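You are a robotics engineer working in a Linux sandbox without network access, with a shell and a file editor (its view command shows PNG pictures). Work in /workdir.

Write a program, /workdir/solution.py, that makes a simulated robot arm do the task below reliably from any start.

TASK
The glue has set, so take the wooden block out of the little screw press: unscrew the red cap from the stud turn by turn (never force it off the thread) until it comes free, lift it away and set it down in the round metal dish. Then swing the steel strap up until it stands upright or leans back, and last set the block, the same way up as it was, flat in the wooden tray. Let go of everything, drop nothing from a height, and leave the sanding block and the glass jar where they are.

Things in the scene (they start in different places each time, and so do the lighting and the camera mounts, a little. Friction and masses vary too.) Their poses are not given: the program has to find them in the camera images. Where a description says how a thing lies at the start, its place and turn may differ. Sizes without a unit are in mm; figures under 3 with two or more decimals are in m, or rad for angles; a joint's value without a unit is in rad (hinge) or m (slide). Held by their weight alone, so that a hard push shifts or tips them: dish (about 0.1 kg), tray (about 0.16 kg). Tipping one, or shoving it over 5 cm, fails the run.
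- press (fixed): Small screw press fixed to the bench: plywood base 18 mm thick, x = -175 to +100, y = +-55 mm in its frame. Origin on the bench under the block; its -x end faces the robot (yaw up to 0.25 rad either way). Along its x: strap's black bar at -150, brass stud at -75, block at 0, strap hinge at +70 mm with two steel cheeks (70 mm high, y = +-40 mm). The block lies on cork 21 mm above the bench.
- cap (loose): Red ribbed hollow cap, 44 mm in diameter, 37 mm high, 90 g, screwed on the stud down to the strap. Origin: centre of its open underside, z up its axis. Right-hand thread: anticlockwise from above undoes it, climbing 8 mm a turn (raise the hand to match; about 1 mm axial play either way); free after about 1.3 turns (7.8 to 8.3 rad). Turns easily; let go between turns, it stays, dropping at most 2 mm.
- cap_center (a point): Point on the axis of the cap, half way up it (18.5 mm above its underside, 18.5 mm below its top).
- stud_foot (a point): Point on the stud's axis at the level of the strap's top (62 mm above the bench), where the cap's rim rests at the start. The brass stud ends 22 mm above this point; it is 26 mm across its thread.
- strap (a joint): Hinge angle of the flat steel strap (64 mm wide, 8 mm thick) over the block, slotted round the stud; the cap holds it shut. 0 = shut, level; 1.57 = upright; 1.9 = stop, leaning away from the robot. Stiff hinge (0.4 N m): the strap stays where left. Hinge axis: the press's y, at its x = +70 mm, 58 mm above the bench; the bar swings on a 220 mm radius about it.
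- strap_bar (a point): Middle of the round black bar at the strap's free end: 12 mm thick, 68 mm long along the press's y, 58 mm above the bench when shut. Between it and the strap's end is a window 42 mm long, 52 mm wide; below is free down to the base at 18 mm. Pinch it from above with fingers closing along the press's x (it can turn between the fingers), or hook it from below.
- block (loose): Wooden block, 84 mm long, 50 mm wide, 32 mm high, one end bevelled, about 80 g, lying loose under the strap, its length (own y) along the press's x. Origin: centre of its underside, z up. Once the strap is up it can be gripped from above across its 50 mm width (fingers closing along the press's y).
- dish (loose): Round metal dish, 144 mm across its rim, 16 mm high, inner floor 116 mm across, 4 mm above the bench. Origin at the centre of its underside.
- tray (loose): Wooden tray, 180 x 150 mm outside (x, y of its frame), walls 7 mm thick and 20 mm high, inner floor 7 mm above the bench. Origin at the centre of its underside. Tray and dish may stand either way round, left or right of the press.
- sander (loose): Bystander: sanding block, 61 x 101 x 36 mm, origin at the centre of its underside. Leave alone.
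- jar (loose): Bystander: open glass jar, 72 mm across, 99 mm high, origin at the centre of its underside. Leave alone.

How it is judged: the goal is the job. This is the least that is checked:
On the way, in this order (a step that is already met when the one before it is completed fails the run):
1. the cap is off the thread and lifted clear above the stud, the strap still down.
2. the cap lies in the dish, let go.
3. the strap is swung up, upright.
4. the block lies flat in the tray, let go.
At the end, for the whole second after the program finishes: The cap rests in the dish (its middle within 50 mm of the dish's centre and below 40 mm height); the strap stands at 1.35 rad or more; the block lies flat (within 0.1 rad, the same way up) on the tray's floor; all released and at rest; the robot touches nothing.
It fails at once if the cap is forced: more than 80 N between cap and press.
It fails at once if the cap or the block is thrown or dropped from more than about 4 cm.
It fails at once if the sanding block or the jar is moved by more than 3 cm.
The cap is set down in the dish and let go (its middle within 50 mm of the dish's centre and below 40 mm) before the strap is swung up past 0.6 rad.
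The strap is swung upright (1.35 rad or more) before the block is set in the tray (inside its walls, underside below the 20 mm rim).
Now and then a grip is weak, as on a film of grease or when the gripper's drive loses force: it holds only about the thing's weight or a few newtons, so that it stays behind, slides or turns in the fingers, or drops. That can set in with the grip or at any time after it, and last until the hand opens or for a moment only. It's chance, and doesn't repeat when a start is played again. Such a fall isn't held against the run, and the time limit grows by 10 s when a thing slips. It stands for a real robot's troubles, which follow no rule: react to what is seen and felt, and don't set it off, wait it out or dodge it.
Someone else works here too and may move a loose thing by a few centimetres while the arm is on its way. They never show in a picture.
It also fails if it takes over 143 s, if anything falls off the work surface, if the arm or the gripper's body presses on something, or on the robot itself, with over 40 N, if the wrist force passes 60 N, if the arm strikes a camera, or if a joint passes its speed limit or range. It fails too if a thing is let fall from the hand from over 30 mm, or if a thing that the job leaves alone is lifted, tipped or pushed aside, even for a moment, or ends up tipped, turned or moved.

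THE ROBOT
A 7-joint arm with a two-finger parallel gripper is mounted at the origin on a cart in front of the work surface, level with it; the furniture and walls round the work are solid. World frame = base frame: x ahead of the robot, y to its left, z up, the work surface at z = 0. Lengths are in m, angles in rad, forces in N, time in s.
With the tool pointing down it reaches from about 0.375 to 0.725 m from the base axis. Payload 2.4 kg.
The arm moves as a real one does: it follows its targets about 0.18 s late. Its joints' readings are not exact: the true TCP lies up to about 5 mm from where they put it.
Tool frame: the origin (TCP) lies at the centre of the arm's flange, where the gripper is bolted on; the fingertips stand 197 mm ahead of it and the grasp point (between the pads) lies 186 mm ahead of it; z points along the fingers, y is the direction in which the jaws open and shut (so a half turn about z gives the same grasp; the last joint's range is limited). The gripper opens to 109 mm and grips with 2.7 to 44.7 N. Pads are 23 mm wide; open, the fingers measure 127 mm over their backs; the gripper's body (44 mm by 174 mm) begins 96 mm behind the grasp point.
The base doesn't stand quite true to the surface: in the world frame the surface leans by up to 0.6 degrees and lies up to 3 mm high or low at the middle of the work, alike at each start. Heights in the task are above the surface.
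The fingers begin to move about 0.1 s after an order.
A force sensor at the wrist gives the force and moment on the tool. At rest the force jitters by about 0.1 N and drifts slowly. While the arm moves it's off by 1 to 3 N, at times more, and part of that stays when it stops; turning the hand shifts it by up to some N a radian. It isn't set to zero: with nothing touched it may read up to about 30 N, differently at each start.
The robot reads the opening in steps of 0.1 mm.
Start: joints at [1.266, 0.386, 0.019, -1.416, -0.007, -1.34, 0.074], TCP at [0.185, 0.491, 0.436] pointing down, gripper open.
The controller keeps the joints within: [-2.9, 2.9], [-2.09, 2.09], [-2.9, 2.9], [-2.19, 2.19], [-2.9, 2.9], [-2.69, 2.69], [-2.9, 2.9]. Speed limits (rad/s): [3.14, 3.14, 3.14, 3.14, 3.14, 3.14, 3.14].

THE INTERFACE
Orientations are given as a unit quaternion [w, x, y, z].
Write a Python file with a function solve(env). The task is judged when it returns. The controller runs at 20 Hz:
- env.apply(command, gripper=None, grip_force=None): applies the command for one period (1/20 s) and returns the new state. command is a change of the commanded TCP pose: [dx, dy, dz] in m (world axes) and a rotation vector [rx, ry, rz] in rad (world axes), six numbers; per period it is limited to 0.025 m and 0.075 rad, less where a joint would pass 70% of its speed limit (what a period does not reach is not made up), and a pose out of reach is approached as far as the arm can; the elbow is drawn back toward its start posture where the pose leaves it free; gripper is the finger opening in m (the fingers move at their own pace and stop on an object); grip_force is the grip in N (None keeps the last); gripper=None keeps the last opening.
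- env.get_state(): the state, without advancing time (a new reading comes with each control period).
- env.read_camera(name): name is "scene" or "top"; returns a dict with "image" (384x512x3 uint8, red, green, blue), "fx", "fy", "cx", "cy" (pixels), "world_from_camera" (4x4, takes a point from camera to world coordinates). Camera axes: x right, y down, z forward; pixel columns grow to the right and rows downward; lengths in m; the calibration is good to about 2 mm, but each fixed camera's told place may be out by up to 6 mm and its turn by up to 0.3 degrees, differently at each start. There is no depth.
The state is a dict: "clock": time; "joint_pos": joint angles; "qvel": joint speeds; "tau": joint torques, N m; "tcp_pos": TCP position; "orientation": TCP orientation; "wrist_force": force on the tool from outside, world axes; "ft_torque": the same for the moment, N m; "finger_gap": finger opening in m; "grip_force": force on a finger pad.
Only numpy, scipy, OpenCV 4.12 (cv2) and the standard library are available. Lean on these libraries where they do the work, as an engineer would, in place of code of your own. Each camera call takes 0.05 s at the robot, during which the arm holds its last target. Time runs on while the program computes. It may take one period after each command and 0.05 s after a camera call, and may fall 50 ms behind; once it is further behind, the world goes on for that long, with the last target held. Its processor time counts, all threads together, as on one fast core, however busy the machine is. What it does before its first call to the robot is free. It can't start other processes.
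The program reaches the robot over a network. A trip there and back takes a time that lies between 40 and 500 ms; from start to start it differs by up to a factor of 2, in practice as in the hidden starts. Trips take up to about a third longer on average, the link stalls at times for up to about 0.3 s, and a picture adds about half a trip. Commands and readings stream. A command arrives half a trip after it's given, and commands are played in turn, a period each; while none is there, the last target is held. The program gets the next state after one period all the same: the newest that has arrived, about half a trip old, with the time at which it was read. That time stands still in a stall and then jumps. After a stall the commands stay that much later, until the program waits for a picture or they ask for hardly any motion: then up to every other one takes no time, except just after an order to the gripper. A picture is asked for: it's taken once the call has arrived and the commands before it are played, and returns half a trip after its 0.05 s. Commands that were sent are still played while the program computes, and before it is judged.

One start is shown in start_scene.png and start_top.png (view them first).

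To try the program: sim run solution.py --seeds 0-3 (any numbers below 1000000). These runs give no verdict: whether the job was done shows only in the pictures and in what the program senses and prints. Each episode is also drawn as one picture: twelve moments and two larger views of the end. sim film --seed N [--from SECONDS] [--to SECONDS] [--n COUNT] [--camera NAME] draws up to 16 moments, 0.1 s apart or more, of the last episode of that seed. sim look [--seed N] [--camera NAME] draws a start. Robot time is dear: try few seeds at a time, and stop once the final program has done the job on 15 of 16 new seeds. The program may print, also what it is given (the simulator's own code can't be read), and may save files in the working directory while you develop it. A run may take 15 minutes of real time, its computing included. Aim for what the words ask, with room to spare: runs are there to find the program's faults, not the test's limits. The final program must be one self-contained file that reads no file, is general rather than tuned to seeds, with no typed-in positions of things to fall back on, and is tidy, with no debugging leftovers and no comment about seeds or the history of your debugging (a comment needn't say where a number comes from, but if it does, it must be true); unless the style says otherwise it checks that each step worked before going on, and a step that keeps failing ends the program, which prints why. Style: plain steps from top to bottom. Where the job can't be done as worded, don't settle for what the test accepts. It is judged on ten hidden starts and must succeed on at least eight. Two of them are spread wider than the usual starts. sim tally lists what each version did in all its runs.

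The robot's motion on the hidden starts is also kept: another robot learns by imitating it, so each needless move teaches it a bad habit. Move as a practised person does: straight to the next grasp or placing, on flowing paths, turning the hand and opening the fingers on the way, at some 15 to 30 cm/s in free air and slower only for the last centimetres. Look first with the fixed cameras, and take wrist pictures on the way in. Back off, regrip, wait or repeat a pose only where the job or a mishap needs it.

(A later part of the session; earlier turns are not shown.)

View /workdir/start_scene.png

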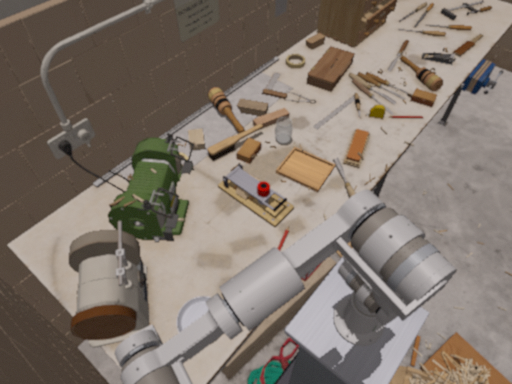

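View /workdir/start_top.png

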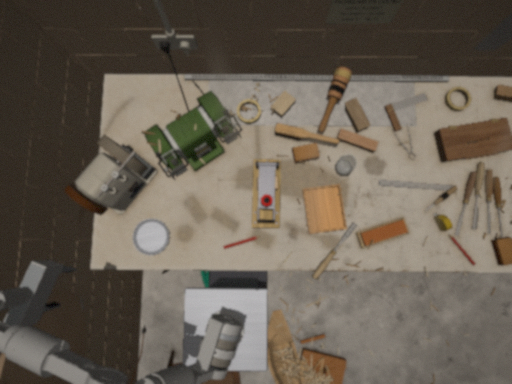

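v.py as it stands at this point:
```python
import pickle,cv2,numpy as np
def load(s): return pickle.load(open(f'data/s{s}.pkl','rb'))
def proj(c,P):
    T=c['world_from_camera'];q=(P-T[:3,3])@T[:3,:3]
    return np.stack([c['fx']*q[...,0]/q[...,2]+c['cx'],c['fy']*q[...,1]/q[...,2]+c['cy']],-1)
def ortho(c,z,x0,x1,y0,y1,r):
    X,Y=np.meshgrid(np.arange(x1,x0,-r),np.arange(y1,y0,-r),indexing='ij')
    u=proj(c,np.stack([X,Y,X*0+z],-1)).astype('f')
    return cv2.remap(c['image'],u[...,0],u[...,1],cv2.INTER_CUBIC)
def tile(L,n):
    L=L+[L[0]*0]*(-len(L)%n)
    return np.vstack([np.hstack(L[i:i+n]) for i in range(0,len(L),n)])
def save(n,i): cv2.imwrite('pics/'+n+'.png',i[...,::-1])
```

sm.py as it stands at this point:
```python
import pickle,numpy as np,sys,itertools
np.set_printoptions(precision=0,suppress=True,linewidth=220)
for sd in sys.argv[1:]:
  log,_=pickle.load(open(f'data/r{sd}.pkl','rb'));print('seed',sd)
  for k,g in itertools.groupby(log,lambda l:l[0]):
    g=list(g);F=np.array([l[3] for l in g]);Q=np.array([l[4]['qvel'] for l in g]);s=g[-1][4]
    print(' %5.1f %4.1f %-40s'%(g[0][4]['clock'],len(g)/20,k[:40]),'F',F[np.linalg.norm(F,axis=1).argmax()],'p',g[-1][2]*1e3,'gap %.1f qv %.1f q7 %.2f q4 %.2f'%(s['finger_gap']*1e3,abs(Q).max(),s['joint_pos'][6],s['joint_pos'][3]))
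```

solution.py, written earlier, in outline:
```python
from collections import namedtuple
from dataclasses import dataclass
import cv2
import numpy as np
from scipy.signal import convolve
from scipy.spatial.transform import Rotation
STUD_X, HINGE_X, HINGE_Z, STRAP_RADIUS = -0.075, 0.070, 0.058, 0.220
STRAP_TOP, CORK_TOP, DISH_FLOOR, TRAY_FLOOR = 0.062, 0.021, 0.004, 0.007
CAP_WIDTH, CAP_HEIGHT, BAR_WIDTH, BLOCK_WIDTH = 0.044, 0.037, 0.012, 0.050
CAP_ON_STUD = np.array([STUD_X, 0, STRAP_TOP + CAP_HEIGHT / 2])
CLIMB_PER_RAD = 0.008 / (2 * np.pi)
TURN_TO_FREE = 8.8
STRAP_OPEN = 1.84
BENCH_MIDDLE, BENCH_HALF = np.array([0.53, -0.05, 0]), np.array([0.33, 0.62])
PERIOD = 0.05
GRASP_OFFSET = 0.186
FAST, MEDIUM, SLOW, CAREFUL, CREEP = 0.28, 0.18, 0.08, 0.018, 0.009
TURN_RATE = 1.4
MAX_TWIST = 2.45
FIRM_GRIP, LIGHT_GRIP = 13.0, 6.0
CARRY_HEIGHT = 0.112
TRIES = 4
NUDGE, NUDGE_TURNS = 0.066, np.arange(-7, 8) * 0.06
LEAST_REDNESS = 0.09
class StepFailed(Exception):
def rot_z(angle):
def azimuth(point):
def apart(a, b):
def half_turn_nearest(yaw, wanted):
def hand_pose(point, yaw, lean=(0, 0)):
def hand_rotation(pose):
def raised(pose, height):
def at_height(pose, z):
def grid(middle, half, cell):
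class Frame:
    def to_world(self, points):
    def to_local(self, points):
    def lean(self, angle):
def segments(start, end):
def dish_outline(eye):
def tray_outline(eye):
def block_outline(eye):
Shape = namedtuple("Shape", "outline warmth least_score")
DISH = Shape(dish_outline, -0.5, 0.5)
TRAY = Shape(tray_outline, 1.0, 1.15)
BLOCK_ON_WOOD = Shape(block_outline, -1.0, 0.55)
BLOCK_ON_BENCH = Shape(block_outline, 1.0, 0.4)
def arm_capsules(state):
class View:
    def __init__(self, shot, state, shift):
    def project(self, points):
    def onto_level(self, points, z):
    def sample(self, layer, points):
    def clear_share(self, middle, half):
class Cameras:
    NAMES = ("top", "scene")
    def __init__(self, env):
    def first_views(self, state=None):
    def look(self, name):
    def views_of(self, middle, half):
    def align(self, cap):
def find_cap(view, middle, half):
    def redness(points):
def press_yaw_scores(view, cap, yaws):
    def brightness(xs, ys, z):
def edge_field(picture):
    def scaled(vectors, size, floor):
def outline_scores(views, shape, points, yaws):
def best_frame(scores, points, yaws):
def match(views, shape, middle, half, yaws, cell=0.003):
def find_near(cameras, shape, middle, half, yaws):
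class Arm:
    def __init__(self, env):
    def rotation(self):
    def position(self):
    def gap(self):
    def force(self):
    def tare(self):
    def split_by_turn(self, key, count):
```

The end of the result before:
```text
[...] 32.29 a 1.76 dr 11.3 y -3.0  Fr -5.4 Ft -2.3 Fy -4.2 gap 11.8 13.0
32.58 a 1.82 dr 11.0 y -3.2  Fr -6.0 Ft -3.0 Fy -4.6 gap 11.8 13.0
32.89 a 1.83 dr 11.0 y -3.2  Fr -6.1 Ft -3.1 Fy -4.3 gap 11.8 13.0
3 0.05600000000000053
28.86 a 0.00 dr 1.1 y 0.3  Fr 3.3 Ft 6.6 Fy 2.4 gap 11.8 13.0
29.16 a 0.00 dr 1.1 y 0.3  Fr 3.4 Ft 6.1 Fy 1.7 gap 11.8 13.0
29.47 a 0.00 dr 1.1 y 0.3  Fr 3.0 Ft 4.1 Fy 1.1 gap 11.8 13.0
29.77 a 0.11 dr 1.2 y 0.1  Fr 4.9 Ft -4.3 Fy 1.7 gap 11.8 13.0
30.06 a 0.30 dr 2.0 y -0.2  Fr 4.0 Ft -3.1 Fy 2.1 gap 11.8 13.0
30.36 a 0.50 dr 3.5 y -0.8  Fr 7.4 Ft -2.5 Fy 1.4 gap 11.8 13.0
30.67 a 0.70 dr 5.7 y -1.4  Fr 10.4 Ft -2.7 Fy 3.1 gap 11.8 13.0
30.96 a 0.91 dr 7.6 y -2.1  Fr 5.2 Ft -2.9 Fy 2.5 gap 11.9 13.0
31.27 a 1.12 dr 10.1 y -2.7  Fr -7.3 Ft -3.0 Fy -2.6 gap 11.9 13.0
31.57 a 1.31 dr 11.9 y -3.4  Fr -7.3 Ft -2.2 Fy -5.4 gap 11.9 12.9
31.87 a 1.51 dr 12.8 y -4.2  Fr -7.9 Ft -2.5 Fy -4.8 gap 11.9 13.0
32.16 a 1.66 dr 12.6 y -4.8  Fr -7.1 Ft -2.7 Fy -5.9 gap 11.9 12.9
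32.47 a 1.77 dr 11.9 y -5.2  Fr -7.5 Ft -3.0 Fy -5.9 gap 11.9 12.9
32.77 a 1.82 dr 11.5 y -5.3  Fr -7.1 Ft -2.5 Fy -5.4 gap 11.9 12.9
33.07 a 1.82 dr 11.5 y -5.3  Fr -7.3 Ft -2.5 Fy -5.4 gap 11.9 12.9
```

```bash
cd /workdir; cat > crops.py <<'E'
import sys
from v import save,tile,pickle
from solution import *
L=[]
for sd in sys.argv[1:]:
    _,SH=pickle.load(open(f'data/r{sd}.pkl','rb'));R=[]
    print(sd,[(n,round(s['clock'],1)) for n,c,s in SH])
    for k,(n,c,s) in enumerate(SH[2:7]):
        v=View(c,s,0)
        if k!=1:p=s['tcp_pos']+Rotation.from_quat(s['orientation'],scalar_first=True).apply([0,0,.186]);p[2]=.03
        u=v.project(p).astype(int)-40
        im=c['image'].copy();im[v.clear<.5,2]=200
        R.append(cv2.resize(im[u[1]:u[1]+80,u[0]:u[0]+80],(320,320),interpolation=cv2.INTER_CUBIC))
    L.append(np.vstack(R))
save('a',np.hstack(L))
E
python3 crops.py 2 3 4 5 6 7; python3 sm.py 2 4 | awk '$2>0.15'
```

View /workdir/pics/a.png

View /workdir/pics/film_44_3.png

```text
2 [('top', 0.4), ('scene', 1.0), ('scene', 22.1), ('top', 26.8), ('scene', 34.9), ('scene', 40.2), ('scene', 43.5)]
3 [('top', 0.4), ('scene', 1.0), ('scene', 22.1), ('top', 27.0), ('scene', 35.1), ('scene', 40.0), ('scene', 43.7)]
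4 [('top', 0.4), ('scene', 1.1), ('scene', 22.5), ('scene', 26.9), ('scene', 34.9), ('scene', 40.0), ('scene', 43.6)]
5 [('top', 0.4), ('scene', 1.0), ('scene', 22.1), ('top', 26.9), ('scene', 34.8), ('scene', 40.2), ('scene', 44.2)]
6 [('top', 0.3), ('scene', 0.8), ('scene', 21.8), ('top', 26.8), ('scene', 34.5), ('scene', 39.7), ('scene', 42.9)]
7 [('top', 0.3), ('scene', 0.7), ('scene', 21.9), ('top', 26.8), ('scene', 34.4), ('scene', 39.5), ('scene', 42.5)]
seed 2
   1.4  3.9 move<reach_for_cap<put_cap_in_dish:827   F [-5.  3.  1.] p [511. -95. 113.] gap 85.0 qv 0.9 q7 2.22 q4 -1.56
   5.3  0.8 wait<grasp<unscrew_cap<put_cap_in_dish:8 F [ 1. -2. -1.] p [511. -98.  84.] gap 43.4 qv 0.3 q7 2.29 q4 -1.62
   6.2  3.5 turn_cap<unscrew_cap<put_cap_in_dish:827 F [ 4. -5. -3.] p [ 507. -102.   89.] gap 43.4 qv 1.3 q7 -1.13 q4 -1.80
   9.8  0.2 wait<release<unscrew_cap<put_cap_in_dish F [ 4. -4. -4.] p [ 508. -103.   89.] gap 43.4 qv 1.3 q7 -1.45 q4 -1.81
  10.0  3.6 move<unscrew_cap<put_cap_in_dish:827     F [ 6. -2. -3.] p [509. -96.  90.] gap 66.0 qv 1.3 q7 1.79 q4 -1.60
  13.6  0.7 wait<grasp<unscrew_cap<put_cap_in_dish:8 F [ 1. -2.  1.] p [509. -99.  89.] gap 43.6 qv 1.2 q7 2.23 q4 -1.60
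  14.3  3.5 turn_cap<unscrew_cap<put_cap_in_dish:827 F [ 1. -2.  4.] p [ 508. -104.   95.] gap 43.6 qv 1.3 q7 -1.16 q4 -1.79
  17.9  0.8 move<cap_lifts_freely<unscrew_cap<put_ca F [ 4. -0.  4.] p [ 508. -101.   96.] gap 43.8 qv 1.3 q7 -1.66 q4 -1.78
  18.8  2.7 move<carry<deliver<carry_cap<put_cap_in_ F [ 4.  0. -1.] p [ 465. -244.  125.] gap 43.5 qv 1.1 q7 -0.05 q4 -1.59
  22.2  1.6 move<feel_down<set_down<deliver<carry_ca F [-0.  0.  3.] p [ 459. -276.   26.] gap 43.5 qv 0.1 q7 -0.02 q4 -1.68
  23.9  0.2 wait<release<set_down<deliver<carry_cap< F [-3.  3. 20.] p [ 459. -277.   26.] gap 43.5 qv 0.0 q7 -0.02 q4 -1.68
  24.1  2.1 move<reach_for_bar<carry_cap<put_cap_in_ F [-3.  3. 25.] p [ 442. -131.  119.] gap 66.0 qv 1.0 q7 -1.04 q4 -1.87
  26.9  1.1 move<raise_strap:828                     F [ 0.  2. -0.] p [436. -84.  73.] gap 42.0 qv 0.3 q7 -1.38 q4 -1.98
  28.0  0.8 wait<grasp<raise_strap:828               F [ 1.  1. -0.] p [436. -84.  46.] gap 11.8 qv 0.2 q7 -1.40 q4 -1.99
  28.7  3.4 swing_bar<raise_strap:828                F [-13.   3.   7.] p [ 680. -136.  276.] gap 11.8 qv 0.3 q7 -1.43 q4 -1.66
  32.1  0.3 wait<swing_bar<raise_strap:828           F [-5. -3. -5.] p [ 705. -141.  271.] gap 11.8 qv 0.2 q7 -1.43 q4 -1.64
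  32.5  0.2 wait<release<raise_strap:828             F [-5. -3. -5.] p [ 710. -142.  269.] gap 11.8 qv 0.1 q7 -1.43 q4 -1.64
  32.7  1.6 move<put_block_in_tray:829               F [-5. -3. -5.] p [ 588. -114.  218.] gap 74.0 qv 1.0 q7 -1.50 q4 -1.60
  35.1  1.0 move<feel_down<pick_up_block<put_block_i F [ 1.  1. -1.] p [ 582. -114.   70.] gap 74.0 qv 0.3 q7 -1.50 q4 -1.57
  36.1  0.7 wait<grasp<pick_up_block<put_block_in_tr F [-0.  1. -1.] p [ 583. -115.   40.] gap 51.4 qv 0.2 q7 -1.50 q4 -1.59
  36.8  2.8 move<carry<deliver<carry_block<put_block F [ 1.  0. -3.] p [424. 179. 109.] gap 51.4 qv 1.4 q7 0.34 q4 -1.81
  40.3  1.6 move<feel_down<set_down<deliver<carry_bl F [-1.  1.  4.] p [399. 200.  29.] gap 51.4 qv 0.2 q7 0.47 q4 -1.94
  41.9  0.2 wait<release<set_down<deliver<carry_bloc F [-1.  1.  8.] p [398. 201.  27.] gap 50.6 qv 0.0 q7 0.48 q4 -1.94
  42.1  0.8 move<carry_block<put_block_in_tray:829   F [-1.  2.  9.] p [399. 199.  60.] gap 73.4 qv 0.6 q7 0.51 q4 -1.91
seed 4
   1.5  3.9 move<reach_for_cap<put_cap_in_dish:827   F [9. 4. 2.] p [512. -73. 127.] gap 85.0 qv 0.9 q7 2.21 q4 -1.55
   5.4  1.0 wait<grasp<unscrew_cap<put_cap_in_dish:8 F [0. 1. 0.] p [512. -74.  83.] gap 43.4 qv 0.2 q7 2.29 q4 -1.63
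   6.4  3.5 turn_cap<unscrew_cap<put_cap_in_dish:827 F [-2. -0. -2.] p [513. -76.  88.] gap 43.4 qv 1.3 q7 -0.87 q4 -1.79
  10.0  0.2 wait<release<unscrew_cap<put_cap_in_dish F [ 0.  2. -1.] p [513. -76.  89.] gap 43.4 qv 1.3 q7 -1.20 q4 -1.80
  10.2  3.5 move<unscrew_cap<put_cap_in_dish:827     F [ 1.  3. -2.] p [513. -70.  91.] gap 66.0 qv 1.3 q7 1.49 q4 -1.61
  13.8  0.9 wait<grasp<unscrew_cap<put_cap_in_dish:8 F [ 1.  2. -1.] p [514. -72.  90.] gap 43.5 qv 1.3 q7 2.23 q4 -1.60
  14.7  3.5 turn_cap<unscrew_cap<put_cap_in_dish:827 F [-2.  1.  0.] p [512. -77.  94.] gap 43.5 qv 1.3 q7 -0.88 q4 -1.78
  18.3  0.8 move<cap_lifts_freely<unscrew_cap<put_ca F [2. 0. 2.] p [512. -78.  95.] gap 43.6 qv 1.3 q7 -1.62 q4 -1.79
  19.0  0.3 wait<cap_lifts_freely<unscrew_cap<put_ca F [ 1.  1. -2.] p [511. -76.  99.] gap 43.6 qv 0.2 q7 -1.66 q4 -1.77
  19.3  2.4 move<carry<deliver<carry_cap<put_cap_in_ F [-2.  2. -0.] p [428. 149. 133.] gap 43.5 qv 1.4 q7 -0.10 q4 -1.84
  22.6  1.6 move<feel_down<set_down<deliver<carry_ca F [-1. -0.  7.] p [407. 188.  27.] gap 43.5 qv 0.1 q7 0.06 q4 -1.96
  24.3  0.2 wait<release<set_down<deliver<carry_cap< F [-4. -2. 25.] p [408. 188.  26.] gap 43.5 qv 0.0 q7 0.06 q4 -1.96
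  24.5  1.9 move<reach_for_bar<carry_cap<put_cap_in_ F [-5. -1. 27.] p [432.  21. 121.] gap 66.0 qv 1.4 q7 -0.95 q4 -1.92
  27.0  1.1 move<raise_strap:828                     F [-0. -1.  1.] p [440. -59.  76.] gap 42.0 qv 0.3 q7 -1.42 q4 -1.94
  28.1  0.8 wait<grasp<raise_strap:828               F [-0.  0.  2.] p [439. -59.  46.] gap 11.8 qv 0.2 q7 -1.43 q4 -1.97
  28.9  3.4 swing_bar<raise_strap:828                F [-15.   3.   8.] p [ 687. -113.  275.] gap 11.8 qv 0.3 q7 -1.36 q4 -1.65
  32.2  0.3 wait<swing_bar<raise_strap:828           F [-6. -2. -9.] p [ 707. -117.  271.] gap 11.8 qv 0.3 q7 -1.35 q4 -1.64
  32.6  0.2 wait<release<raise_strap:828             F [-7. -2. -8.] p [ 714. -119.  269.] gap 11.8 qv 0.1 q7 -1.35 q4 -1.64
  32.8  1.6 move<put_block_in_tray:829               F [-7. -2. -8.] p [589. -89. 209.] gap 74.0 qv 1.0 q7 -1.44 q4 -1.59
  35.1  1.0 move<feel_down<pick_up_block<put_block_i F [ 1. -1. -1.] p [586. -90.  71.] gap 74.0 qv 0.3 q7 -1.46 q4 -1.57
  36.1  0.7 wait<grasp<pick_up_block<put_block_in_tr F [ 1. -0.  1.] p [586. -90.  41.] gap 51.0 qv 0.2 q7 -1.46 q4 -1.59
  36.8  2.5 move<carry<deliver<carry_block<put_block F [-1.  0.  4.] p [ 463. -245.  129.] gap 51.0 qv 0.9 q7 -0.57 q4 -1.59
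  40.1  1.8 move<feel_down<set_down<deliver<carry_bl F [0. 1. 4.] p [ 436. -266.   27.] gap 51.0 qv 0.1 q7 -0.50 q4 -1.75
  42.0  0.2 wait<release<set_down<deliver<carry_bloc F [-1.  2. 10.] p [ 436. -266.   25.] gap 50.5 qv 0.0 q7 -0.49 q4 -1.75
  42.2  0.8 move<carry_block<put_block_in_tray:829   F [-0.  2. 10.] p [ 434. -265.   56.] gap 73.0 qv 0.5 q7 -0.46 q4 -1.73
```

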